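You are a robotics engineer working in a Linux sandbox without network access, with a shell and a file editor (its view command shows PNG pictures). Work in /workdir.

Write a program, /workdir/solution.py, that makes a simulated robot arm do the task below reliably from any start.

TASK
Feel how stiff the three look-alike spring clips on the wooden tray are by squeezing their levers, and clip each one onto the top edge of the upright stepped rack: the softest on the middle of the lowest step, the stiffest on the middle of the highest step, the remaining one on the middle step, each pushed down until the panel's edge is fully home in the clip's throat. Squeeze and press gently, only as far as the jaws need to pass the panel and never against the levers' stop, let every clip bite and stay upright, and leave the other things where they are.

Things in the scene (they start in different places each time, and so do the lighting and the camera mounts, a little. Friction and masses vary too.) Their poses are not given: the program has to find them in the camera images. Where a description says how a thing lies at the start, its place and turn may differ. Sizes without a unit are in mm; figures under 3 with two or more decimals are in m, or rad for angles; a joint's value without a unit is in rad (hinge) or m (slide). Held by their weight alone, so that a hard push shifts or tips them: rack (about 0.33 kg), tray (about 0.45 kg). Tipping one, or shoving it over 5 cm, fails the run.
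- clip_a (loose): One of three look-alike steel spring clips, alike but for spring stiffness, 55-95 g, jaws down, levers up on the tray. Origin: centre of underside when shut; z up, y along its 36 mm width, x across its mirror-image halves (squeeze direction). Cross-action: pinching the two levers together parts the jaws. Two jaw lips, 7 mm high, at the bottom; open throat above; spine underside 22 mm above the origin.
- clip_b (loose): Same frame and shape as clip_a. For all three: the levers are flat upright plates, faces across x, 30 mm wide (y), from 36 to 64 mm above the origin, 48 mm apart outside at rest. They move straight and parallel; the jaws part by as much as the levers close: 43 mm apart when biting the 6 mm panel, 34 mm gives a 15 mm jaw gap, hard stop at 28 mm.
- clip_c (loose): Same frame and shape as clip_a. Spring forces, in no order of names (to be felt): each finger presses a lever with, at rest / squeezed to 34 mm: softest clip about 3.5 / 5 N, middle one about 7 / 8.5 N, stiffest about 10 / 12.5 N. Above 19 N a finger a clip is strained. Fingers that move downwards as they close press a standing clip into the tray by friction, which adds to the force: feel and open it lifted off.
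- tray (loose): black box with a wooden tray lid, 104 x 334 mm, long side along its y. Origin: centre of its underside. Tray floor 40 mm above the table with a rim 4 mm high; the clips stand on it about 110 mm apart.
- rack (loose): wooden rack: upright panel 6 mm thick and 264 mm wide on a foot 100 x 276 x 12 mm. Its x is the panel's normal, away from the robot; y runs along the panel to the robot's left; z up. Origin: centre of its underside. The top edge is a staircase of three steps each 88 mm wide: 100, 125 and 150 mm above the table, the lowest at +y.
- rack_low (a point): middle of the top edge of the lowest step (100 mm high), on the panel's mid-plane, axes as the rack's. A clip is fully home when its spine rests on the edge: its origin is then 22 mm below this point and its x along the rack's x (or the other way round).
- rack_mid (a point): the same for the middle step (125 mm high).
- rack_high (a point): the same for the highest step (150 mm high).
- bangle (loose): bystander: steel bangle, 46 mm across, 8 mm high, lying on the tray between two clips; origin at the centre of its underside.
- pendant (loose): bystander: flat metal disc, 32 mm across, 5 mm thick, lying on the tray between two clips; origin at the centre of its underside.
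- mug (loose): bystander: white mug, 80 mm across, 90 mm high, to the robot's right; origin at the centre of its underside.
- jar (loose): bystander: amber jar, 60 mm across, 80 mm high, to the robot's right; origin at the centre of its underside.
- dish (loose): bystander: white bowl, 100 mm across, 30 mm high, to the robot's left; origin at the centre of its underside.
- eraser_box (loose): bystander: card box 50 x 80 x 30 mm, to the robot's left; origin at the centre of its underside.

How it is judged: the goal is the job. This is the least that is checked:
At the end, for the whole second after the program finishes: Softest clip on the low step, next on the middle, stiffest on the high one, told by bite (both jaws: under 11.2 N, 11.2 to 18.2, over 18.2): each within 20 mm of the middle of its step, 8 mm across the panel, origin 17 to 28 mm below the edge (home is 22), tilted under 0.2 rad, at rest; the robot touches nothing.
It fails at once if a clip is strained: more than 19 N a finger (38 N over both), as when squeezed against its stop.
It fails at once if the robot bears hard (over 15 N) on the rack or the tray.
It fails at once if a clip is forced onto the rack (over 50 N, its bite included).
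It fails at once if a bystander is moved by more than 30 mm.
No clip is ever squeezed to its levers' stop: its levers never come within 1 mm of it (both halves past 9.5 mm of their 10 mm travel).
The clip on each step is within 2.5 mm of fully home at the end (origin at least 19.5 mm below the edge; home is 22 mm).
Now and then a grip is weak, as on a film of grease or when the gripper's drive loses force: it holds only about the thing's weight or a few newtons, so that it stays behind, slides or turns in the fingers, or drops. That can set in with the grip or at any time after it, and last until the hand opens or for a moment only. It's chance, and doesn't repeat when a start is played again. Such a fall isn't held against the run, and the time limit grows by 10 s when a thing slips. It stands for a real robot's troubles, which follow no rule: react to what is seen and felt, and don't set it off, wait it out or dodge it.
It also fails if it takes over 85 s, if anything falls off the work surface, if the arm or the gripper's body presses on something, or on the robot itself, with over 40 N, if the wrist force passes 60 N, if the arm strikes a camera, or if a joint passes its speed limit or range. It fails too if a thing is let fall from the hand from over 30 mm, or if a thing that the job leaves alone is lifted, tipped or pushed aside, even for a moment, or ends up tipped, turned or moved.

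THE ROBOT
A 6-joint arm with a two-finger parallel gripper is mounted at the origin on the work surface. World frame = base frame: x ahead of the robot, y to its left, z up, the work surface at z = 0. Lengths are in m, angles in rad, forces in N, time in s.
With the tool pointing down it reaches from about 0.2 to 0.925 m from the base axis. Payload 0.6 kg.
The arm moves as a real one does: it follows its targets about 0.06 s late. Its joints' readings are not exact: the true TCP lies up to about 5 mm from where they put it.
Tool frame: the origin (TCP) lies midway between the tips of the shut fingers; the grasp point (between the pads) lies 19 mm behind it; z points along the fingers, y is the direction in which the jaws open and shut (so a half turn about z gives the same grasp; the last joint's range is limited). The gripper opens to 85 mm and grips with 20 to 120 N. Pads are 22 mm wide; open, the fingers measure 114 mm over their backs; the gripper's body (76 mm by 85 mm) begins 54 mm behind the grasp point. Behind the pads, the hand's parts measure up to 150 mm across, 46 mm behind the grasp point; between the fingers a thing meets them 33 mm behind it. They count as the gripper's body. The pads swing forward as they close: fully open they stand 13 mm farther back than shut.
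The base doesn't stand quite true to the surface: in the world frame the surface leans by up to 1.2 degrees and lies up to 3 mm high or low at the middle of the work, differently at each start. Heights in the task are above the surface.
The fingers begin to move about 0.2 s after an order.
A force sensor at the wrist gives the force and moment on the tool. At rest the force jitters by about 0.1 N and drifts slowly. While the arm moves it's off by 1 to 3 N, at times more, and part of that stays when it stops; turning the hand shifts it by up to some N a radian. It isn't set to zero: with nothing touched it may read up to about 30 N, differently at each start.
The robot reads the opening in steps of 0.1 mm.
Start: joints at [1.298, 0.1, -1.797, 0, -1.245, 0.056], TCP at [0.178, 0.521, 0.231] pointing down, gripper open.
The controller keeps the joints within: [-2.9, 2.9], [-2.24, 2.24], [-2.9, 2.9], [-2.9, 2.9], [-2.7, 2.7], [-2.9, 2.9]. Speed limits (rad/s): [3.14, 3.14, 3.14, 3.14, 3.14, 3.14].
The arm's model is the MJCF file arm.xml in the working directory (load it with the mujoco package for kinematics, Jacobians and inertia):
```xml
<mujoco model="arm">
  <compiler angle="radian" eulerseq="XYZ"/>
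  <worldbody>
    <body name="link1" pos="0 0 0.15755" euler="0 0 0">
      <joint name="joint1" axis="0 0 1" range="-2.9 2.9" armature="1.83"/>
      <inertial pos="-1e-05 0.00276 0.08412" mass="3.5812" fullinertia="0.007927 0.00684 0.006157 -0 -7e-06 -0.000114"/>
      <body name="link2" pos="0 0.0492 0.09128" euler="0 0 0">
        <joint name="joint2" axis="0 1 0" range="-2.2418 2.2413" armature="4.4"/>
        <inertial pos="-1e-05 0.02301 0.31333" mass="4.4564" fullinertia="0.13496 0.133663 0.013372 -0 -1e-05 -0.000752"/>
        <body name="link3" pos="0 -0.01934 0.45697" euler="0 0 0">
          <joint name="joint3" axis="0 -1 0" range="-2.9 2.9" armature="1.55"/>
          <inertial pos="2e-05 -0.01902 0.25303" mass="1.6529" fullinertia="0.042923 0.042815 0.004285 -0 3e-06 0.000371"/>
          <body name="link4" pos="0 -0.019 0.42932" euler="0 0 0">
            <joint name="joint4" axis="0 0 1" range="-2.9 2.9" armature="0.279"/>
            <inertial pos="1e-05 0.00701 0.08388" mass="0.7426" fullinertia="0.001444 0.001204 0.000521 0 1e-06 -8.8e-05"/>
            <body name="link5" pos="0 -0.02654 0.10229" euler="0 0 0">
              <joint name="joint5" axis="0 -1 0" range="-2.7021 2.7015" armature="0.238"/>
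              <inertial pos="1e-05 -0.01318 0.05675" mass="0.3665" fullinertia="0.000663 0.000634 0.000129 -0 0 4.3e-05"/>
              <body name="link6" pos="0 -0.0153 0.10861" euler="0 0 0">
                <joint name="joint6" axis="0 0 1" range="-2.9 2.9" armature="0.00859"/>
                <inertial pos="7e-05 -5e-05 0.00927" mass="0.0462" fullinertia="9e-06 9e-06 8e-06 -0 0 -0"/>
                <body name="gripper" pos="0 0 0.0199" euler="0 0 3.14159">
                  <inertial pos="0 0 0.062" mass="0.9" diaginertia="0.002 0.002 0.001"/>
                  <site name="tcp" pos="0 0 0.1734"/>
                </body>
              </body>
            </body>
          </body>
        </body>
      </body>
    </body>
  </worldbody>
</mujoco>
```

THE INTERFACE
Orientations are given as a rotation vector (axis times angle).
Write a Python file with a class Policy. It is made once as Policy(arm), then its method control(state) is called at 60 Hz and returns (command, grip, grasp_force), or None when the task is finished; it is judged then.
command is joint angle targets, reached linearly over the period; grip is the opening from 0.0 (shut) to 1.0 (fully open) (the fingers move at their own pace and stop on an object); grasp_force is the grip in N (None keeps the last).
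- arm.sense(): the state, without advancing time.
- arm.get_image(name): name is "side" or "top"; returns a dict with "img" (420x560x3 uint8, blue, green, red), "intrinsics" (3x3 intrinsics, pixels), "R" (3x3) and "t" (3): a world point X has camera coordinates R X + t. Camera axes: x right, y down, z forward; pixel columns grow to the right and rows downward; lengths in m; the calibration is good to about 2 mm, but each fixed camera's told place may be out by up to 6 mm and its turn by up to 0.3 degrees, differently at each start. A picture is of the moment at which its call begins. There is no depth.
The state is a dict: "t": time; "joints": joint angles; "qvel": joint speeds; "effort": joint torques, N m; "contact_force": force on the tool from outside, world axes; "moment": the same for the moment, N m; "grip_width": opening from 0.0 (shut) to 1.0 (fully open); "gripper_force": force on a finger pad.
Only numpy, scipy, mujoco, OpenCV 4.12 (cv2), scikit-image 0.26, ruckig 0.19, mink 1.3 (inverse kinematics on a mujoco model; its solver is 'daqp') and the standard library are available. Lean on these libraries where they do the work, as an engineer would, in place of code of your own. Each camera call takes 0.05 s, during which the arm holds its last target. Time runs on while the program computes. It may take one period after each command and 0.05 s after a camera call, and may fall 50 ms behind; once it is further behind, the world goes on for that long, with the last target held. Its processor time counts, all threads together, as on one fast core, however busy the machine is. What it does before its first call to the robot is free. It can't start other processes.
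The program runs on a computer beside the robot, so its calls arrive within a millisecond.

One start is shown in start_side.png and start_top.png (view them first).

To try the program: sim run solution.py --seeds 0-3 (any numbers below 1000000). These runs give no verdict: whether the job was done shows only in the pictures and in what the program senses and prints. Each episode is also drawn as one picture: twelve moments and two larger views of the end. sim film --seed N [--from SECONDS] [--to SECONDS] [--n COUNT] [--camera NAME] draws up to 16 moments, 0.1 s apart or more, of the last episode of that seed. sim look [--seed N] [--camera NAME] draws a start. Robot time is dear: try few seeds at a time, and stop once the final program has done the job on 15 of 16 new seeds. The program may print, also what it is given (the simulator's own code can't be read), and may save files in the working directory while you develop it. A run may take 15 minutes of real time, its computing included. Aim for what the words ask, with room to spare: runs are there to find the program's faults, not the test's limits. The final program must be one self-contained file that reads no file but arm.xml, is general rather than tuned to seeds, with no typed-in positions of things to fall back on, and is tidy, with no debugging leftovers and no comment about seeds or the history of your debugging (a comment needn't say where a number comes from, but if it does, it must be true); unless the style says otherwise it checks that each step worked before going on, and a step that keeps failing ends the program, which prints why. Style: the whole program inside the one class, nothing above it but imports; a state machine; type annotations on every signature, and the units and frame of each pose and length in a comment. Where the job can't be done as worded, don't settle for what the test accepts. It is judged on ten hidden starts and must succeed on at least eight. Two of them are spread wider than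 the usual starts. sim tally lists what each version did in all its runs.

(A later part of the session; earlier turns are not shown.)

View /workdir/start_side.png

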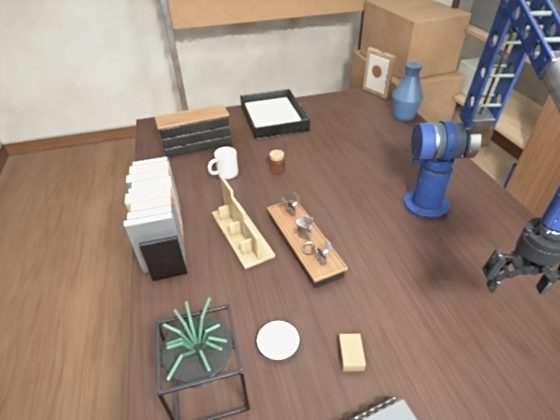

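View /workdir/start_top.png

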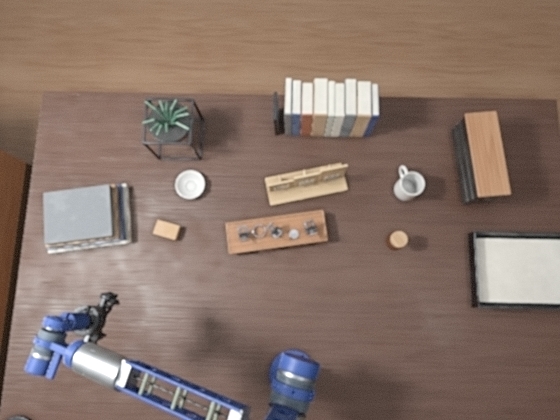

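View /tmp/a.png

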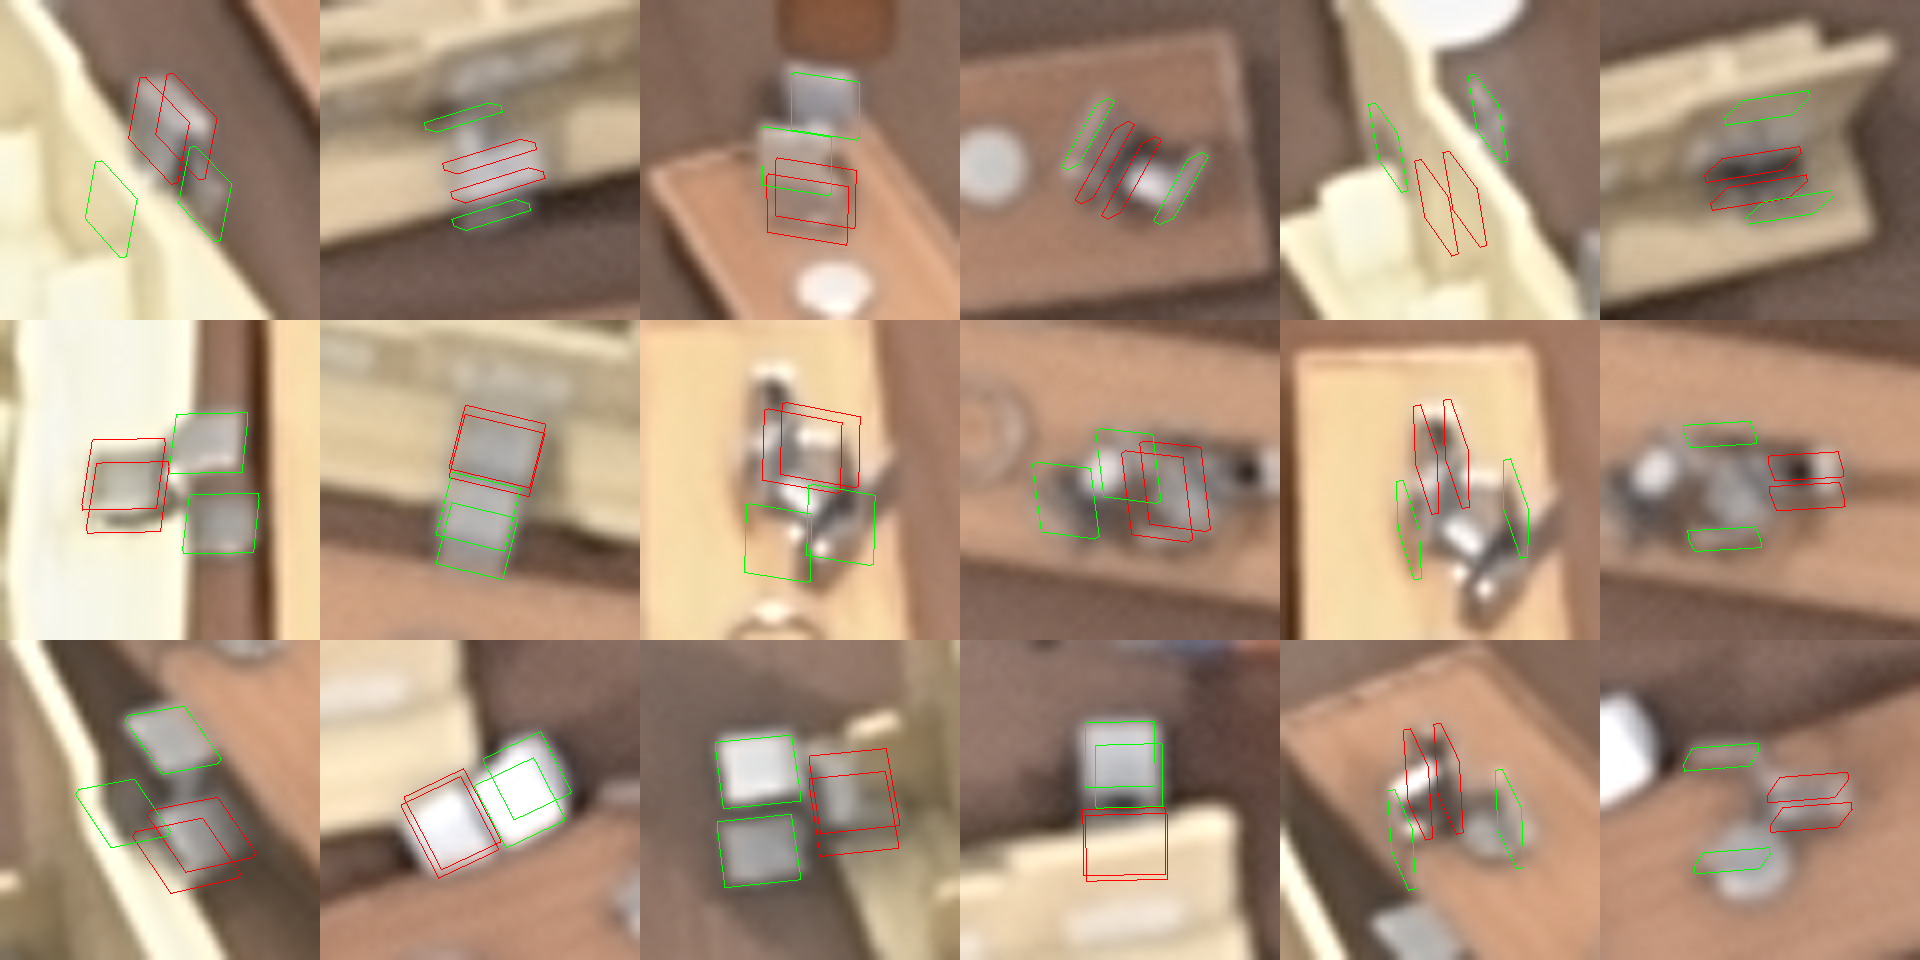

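```bash
cd /workdir; cat > dev/lost2.py <<'E'
from hv import *
import io,contextlib
if not os.path.exists('/tmp/cl.pkl'):
  D={}
  for f in sorted(glob.glob('data/drop/*')):
    P,log,pics=restore(f);P.jewellery=dict(P.clutter);pp={k:v.astype(np.float32) for k,v in pics[-2]['pics'].items()}
    for k in range(3): P.waiting.append(P._find_lost_clip(pp))
    D[f]=P.waiting
  pickle.dump(D,open('/tmp/cl.pkl','wb'))
for f,cl in pickle.load(open('/tmp/cl.pkl','rb')).items():
    P,log,pics=restore(f);P.state=log[-1];P.joints=log[-1]['joints'];P.hand=P.parked=log[-1]['hand'];P.slot=P.tray@P._pose([0,.11,.04])
    for c in cl:
        P.clip=c;t=time.time();pl=P._plan_stand_up()
        print(c[2,:3].round(2),'rackx',(np.linalg.inv(P.rack)@c)[0,3].round(3),round(time.time()-t,2),pl and (pl.span,float(pl.way_in[1][2,2].round(2)),float(pl.placed[2,2].round(2))))
        if len(sys.argv)>1: print('   ',[(int(s*1e3),int(np.degrees(np.arccos(g[2,2]))),round(float(P._clearance(c@g,s+.016))*1e3),P._can_follow([P._raised(c@g,.2),c@g])) for g,s in P._grips()[:] if (c@g)[2,2]>.45 and P._clearance(c@g,s+.016)>-.004])
E
OMP_NUM_THREADS=1 python3 dev/lost2.py v | grep -v DBG
```

```text
[-0.29  0.01 -0.96] rackx -0.051 0.0 None
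    [(36, 135, -2, False), (36, 135, -2, True), (36, 119, -3, False), (36, 119, -3, True), (36, 105, -3, False), (36, 105, -3, True), (36, 135, 10, False), (36, 135, 10, True)]
[ 0.03 -0.03  1.  ] rackx -0.176 0.04 (0.048, 1.0, 1.0)
    [(48, 59, 27, False), (36, 59, -3, False), (48, 59, 27, False), (36, 59, -3, True), (48, 45, 27, False), (36, 45, -3, False), (48, 45, 27, False), (36, 45, -3, True), (48, 29, 28, False), (48, 29, 28, False), (48, 14, 30, False), (48, 14, 30, True), (48, 0, 33, False), (48, 0, 33, True), (48, 14, 30, False), (48, 14, 30, True), (48, 29, 28, False), (48, 29, 28, True), (48, 45, 27, False), (36, 45, -3, False), (48, 45, 27, True), (36, 45, -3, True), (48, 59, 23, False), (36, 59, -3, False), (48, 59, 23, True), (36, 59, -3, True)]
[0.01 0.1  0.99] rackx -0.017 0.01 None
    [(48, 59, -2, True), (36, 59, 0, False), (48, 59, -2, True), (36, 59, 0, True), (48, 45, 0, True), (36, 45, -1, False), (48, 45, 0, True), (36, 45, -1, True), (48, 29, -1, True), (48, 29, -1, True), (48, 14, -3, True), (48, 14, -3, True), (48, 0, -1, True), (48, 0, -1, True), (48, 14, 1, True), (48, 14, 1, True), (48, 29, 1, True), (48, 29, 1, True), (48, 45, 0, True), (36, 45, -3, False), (48, 45, 0, True), (36, 45, -3, True), (36, 59, -3, False), (36, 59, -3, True)]
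[ 1.   -0.04  0.08] rackx -0.012 0.01 None
    [(36, 59, -3, True), (36, 59, -3, True), (36, 75, -1, True), (36, 75, -1, True), (36, 90, 0, True), (36, 90, 0, True), (36, 105, -3, False), (36, 105, -3, True), (36, 119, -4, False), (36, 119, -4, True)]
[ 0.66  0.44 -0.61] rackx -0.156 0.08 None
    [(36, 75, 3, True), (36, 75, 3, False), (36, 90, 3, True), (36, 90, 3, False), (36, 105, 4, True), (36, 105, 4, True), (36, 119, 6, True), (36, 119, 6, True), (36, 135, 7, True), (36, 135, 7, True)]
[ 0.07  0.98 -0.16] rackx -0.139 0.05 (0.048, 0.99, -0.0)
    [(48, 135, 1, True), (48, 135, 1, True), (48, 119, 2, True), (48, 119, 2, True), (48, 105, 5, True), (48, 105, 5, True), (48, 90, 4, True), (48, 90, 4, True), (48, 75, 2, True), (48, 75, 2, True), (48, 59, 1, True), (48, 59, 1, True), (48, 45, 0, True), (48, 45, 0, True)]
[-0.87  0.39  0.3 ] rackx -0.063 0.01 None
    []
[0.99 0.07 0.1 ] rackx 0.024 0.01 None
    []
[-0.02  1.    0.07] rackx -0.099 0.03 (0.048, 1.0, -0.0)
    [(48, 135, 0, True), (48, 135, 0, True), (48, 119, 1, True), (48, 119, 1, True), (48, 105, 2, True), (48, 105, 2, True), (48, 90, 5, True), (48, 90, 5, True), (48, 75, 4, True), (48, 75, 4, True), (48, 59, 2, True), (48, 59, 2, True), (48, 45, 0, True), (48, 45, 0, True), (48, 29, 0, True), (48, 29, 0, True)]
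```

```bash
cd /workdir; python3 - <<'E'
import sys;sys.path.insert(0,'dev');from ed import Ed
e=Ed()
e.fn('_grips','''
    def _grips(self) -> list:
        """Ways to take a clip: hand pose (clip frame) and the span (m) it grips."""
        grips = []
        for reach, lean, flip in itertools.product(
                (0.008, 0.002), np.radians(np.arange(-135, 136, 15)), (0, np.pi)):
            for span, yaw, height in ((self.LEVER_SPAN, 0, 0.05), (self.CLIP_WIDTH, np.pi / 2, 0.02)):
                # Leaning by less, a hand about the jaws would meet the levers.
                if span == self.LEVER_SPAN or abs(lean) > 0.7:
                    grips.append((self._pose([0, 0, height], yaw) @ self._turn([lean, 0, 0])
                                  @ self._pose([0, 0, -reach], flip), span))
        return grips
''')
e.rep("(52, 167, 42)","(52, 167, 40)")
e.rep('''        takes = [take for take in takes if take[0] > least_gap]
        takes.sort(key=self._first, reverse=True)
''','''        # Of those with room to spare, the deeper grips stay first.
        takes = sorted(((-min(gap, 0.003), grip, span) for gap, grip, span in takes if gap > least_gap),
                       key=self._first)
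''')
e.rep("[2, 2] > 0.5]","[2, 2] > 0.45]")
e.rep("(rest @ grip)[2, 2] < 0.55","(rest @ grip)[2, 2] < 0.45")
e.rep("joints[4] > -0.3","joints[4] > -0.2")
e.rep('''        if clip[2, 2] < 0.94:
            self.clip = clip
            return self._retry("clip has fallen over", "stand_up")
        self.clip = self._support(clip[:3, 3]) @ self._turn([0, 0, np.arctan2(clip[1, 0], clip[0, 0])])
        return "reach"
''','''        standing = self._support(clip[:3, 3]) @ self._turn([0, 0, np.arctan2(clip[1, 0], clip[0, 0])])
        room = self._clearance(self._raised(standing, self.GRIP_HEIGHT), self.WIDE_OPENING)
        if clip[2, 2] > 0.94 and room > 0.005:
            self.clip = standing
            return "reach"
        self.clip = clip
        return self._retry("clip has fallen over or is hemmed in", "stand_up")
''')
e.rep('''            return self._retry("no room to take the fallen clip", "search")''','''            return self._retry("no room for the hand about the fallen clip", "search")''')
e.save()
E
OMP_NUM_THREADS=1 python3 dev/lost2.py
cat > dev/inj_drop.py <<'E'
    dropped=False
    def _carry(s):
        if s.dropped: return (yield from super()._carry())
        s.dropped=True
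        n=int(s.tray[0,3]*1e4)%45+5
        print('INJECT drop at tick',n)
        g=super()._carry();i=0
        while True:
            try: next(g)
            except StopIteration as e: return e.value
            if i==n: s.opening=.065
            i+=1
            yield
    def _bite(s):
        r=yield from super()._bite()
        return 'end' if r=='choose' else r
E
cat solution.py dev/hook.py dev/inj_drop.py > dev/t.py; sim run dev/t.py --seeds 23-26 | grep -v -e agree -e "DBG hand" -e adjust
```

```text
[-0.29  0.01 -0.96] rackx -0.051 0.02 None
[ 0.03 -0.03  1.  ] rackx -0.176 0.06 (0.048, 0.85, 1.0)
[0.01 0.1  0.99] rackx -0.017 0.07 (0.036, 0.49, 1.0)
[ 1.   -0.04  0.08] rackx -0.012 0.05 (0.036, 0.9, 1.0)
[ 0.66  0.44 -0.61] rackx -0.156 0.03 (0.036, 0.48, 0.4)
[ 0.07  0.98 -0.16] rackx -0.139 0.05 (0.048, 0.77, 1.0)
[-0.87  0.39  0.3 ] rackx -0.063 0.02 None
[0.99 0.07 0.1 ] rackx 0.024 0.01 None
[-0.02  1.    0.07] rackx -0.099 0.04 (0.048, 0.9, 1.0)
seed 23: ran (73.19 s, 10.49 s of it while the program computed)
  peaks (forces smoothed over 0.04 s; joint_speed as a share of its limit): {'wrist_N': 5.1, 'joint_speed': 0.72}
  printed:
    DBG clip [ 4.6 -0.1  0. ] -1.9 [0. 0. 1.] 0.32
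    DBG clip [2.5 4.5 0. ] 17.9 [0. 0. 1.] 0.35
    DBG clip [1.1 3.8 0. ] -6.6 [0. 0. 1.] 0.43
    DBG skew 48.6 1.5 0.0
    DBG look [-0.3  0.6 -0.5] -0.49
    8.6 s: spring force 12.3 N, so step 3 of 3
    INJECT drop at tick 46
    9.6 s: grip failed on the way
    11.9 s: clip dropped
    DBG rack [ 0.1 -0.7  0. ]
    DBG clip [ 2.7 16.4  7.2] -23.7 [-0.22  0.96  0.17] 0.39
    14.0 s: clip has fallen over or is hemmed in
    DBG rack [ 0.1 -0.6  0. ]
    DBG clip [-15.5 -13.8  53. ] -80.9 [-0.11 -0.44 -0.89] 0.51
    30.4 s: clip has fallen over or is hemmed in
    DBG rigid 34.0 0.0
    45.2 s: fallen clip not taken
    DBG rack [ 0.1 -0.7  0. ]
    DBG clip [-12.5  -1.5   4. ] -5.4 [-0.44 -0.09  0.89] 0.51
    47.2 s: clip has fallen over or is hemmed in
    56.4 s: fallen clip not taken
    DBG rack [ 0.1 -0.7  0. ]
    DBG clip [-12.9  -2.3   2.9] -4.7 [-0.43 -0.09  0.9 ] 0.51
    58.4 s: clip has fallen over or is hemmed in
    67.6 s: fallen clip not taken
    DBG rack [ 0.1 -0.7  0. ]
    DBG clip [-13.2  -1.7   3.3] -5.0 [-0.44 -0.08  0.89] 0.51
    Giving up after 5 tries: clip has fallen over or is hemmed in.
    saved 430.0128
seed 24: ran (64.49 s, 10.28 s of it while the program computed)
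  peaks (forces smoothed over 0.04 s; joint_speed as a share of its limit): {'wrist_N': 4.45, 'joint_speed': 0.72}
  printed:
    DBG clip [6.2 5.  0. ] -0.8 [0. 0. 1.] 0.3
    DBG clip [  1.2 -15.    0. ] 81.1 [0. 0. 1.] 0.32
    DBG clip [-9.4 -0.9  0. ] -6.6 [0. 0. 1.] 0.42
    DBG skew 48.8 2.2 0.0
    DBG look [-0.6 -3.2  2.9] -0.55
    8.4 s: spring force 12.3 N, so step 3 of 3
    INJECT drop at tick 46
    9.4 s: grip failed on the way
    11.8 s: clip dropped
    DBG rack [ 0.1 -0.8  0. ]
    DBG clip [-8.9 20.6 53.5] 21.8 [ 0.03  0.8  -0.6 ] 0.22
    13.6 s: clip has fallen over or is hemmed in
    DBG rack [ 0.1 -0.8  0. ]
    DBG clip [-19.8 -36.2  29.3] 150.9 [-0.38  0.91 -0.13] 0.52
    29.4 s: clip has fallen over or is hemmed in
    38.2 s: fallen clip not taken
    DBG rack [ 0.1 -0.8  0. ]
    DBG clip [-16.3 -17.8   4.1] 147.5 [0.2  0.5  0.84] 0.5
    39.9 s: clip has fallen over or is hemmed in
    48.7 s: fallen clip not taken
    DBG rack [ 0.1 -0.8  0. ]
    DBG clip [-17.4 -20.5   5. ] 146.6 [0.19 0.55 0.82] 0.5
    50.5 s: clip has fallen over or is hemmed in
    59.3 s: fallen clip not taken
    DBG rack [ 0.1 -0.7  0. ]
    DBG clip [-17.1 -19.6   4.5] 147.0 [0.2  0.53 0.83] 0.49
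    Giving up after 5 tries: clip has fallen over or is hemmed in.
    saved 432.6462
seed 25: ran (77.18 s, 10.1 s of it while the program computed)
  peaks (forces smoothed over 0.04 s; joint_speed as a share of its limit): {'wrist_N': 22.49, 'joint_speed': 0.72}
  printed:
    DBG clip [-7.6 -3.9  0. ] -4.8 [0. 0. 1.] 0.35
    DBG clip [-2.8  6.3  0. ] -0.1 [0. 0. 1.] 0.35
    DBG clip [1.4 5.5 0. ] 9.9 [0. 0. 1.] 0.42
    DBG skew 47.4 -1.5 0.0
    DBG look [-1.  -0.   0.4] -0.27
    8.7 s: spring force 4.7 N, so step 1 of 3
    INJECT drop at tick 32
    9.6 s: grip failed on the way
    11.9 s: clip dropped
    DBG rack [-0.  -0.2  0. ]
    DBG clip [-6.  15.5 14.9] -145.5 [-0.46 -0.86  0.22] 0.22
    14.0 s: clip has fallen over or is hemmed in
    DBG rack [-0.  -0.1  0. ]
    DBG clip [-16.9  15.3  17.3] 32.5 [-0.28  0.96  0.04] 0.45
    31.9 s: clip has fallen over or is hemmed in
    DBG rack [-0.  -0.1  0. ]
    DBG clip [-21.1  13.2  17.9] 38.8 [-0.27  0.96  0.04] 0.46
    47.8 s: clip has fallen over or is hemmed in
    DBG rack [-0.  -0.1  0. ]
    DBG clip [17.8 -6.4 43.2] 92.7 [ 0.09 -0.74 -0.66] 0.52
    63.8 s: clip has fallen over or is hemmed in
    71.6 s: fallen clip not taken
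    DBG rack [-0.  -0.2  0. ]
    DBG clip [25.4 -7.7 42.6] 100.7 [ 0.17 -0.73 -0.66] 0.56
    Giving up after 5 tries: clip has fallen over or is hemmed in.
    saved 441.8472
seed 26: ran (31.01 s, 2.86 s of it while the program computed)
  peaks (forces smoothed over 0.04 s; joint_speed as a share of its limit): {'wrist_N': 5.6, 'joint_speed': 0.72}
  printed:
    DBG clip [ 2.7 -3.6  0. ] -149.0 [0. 0. 1.] 0.23
    DBG clip [10.2  0.8  0. ] -5.7 [0. 0. 1.] 0.31
    DBG clip [-6.3 -2.8  0. ] 161.7 [0. 0. 1.] 0.28
    DBG skew 48.1 0.4 0.0
    DBG look [-1.4 -0.6  1.1] -0.26
    8.6 s: spring force 4.8 N, so step 1 of 3
    INJECT drop at tick 37
    9.4 s: grip failed on the way
    11.9 s: clip dropped
    DBG rack [-0.2 -0.3  0. ]
    DBG clip [ 1.1 -0.2  0. ] -136.5 [ 0.04 -0.    1.  ] 0.23
    DBG skew 47.4 -1.5 0.0
    DBG look [-0.8 -1.   1.2] -0.09
    21.1 s: spring force 4.7 N, so step 1 of 3
    DBG look [-0.8  0.8 -0.9] -0.5
    DBG rack [-0.2 -0.3  0. ]
    DBG short -0.3 True
    DBG given -0.7 0.0
    saved 434.8470
seed 23 drawn, picture: /workdir/pics/film_35_23.png
seed 24 drawn, picture: /workdir/pics/film_35_24.png
seed 25 drawn, picture: /workdir/pics/film_35_25.png
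seed 26 drawn, picture: /workdir/pics/film_35_26.png
4 run
```

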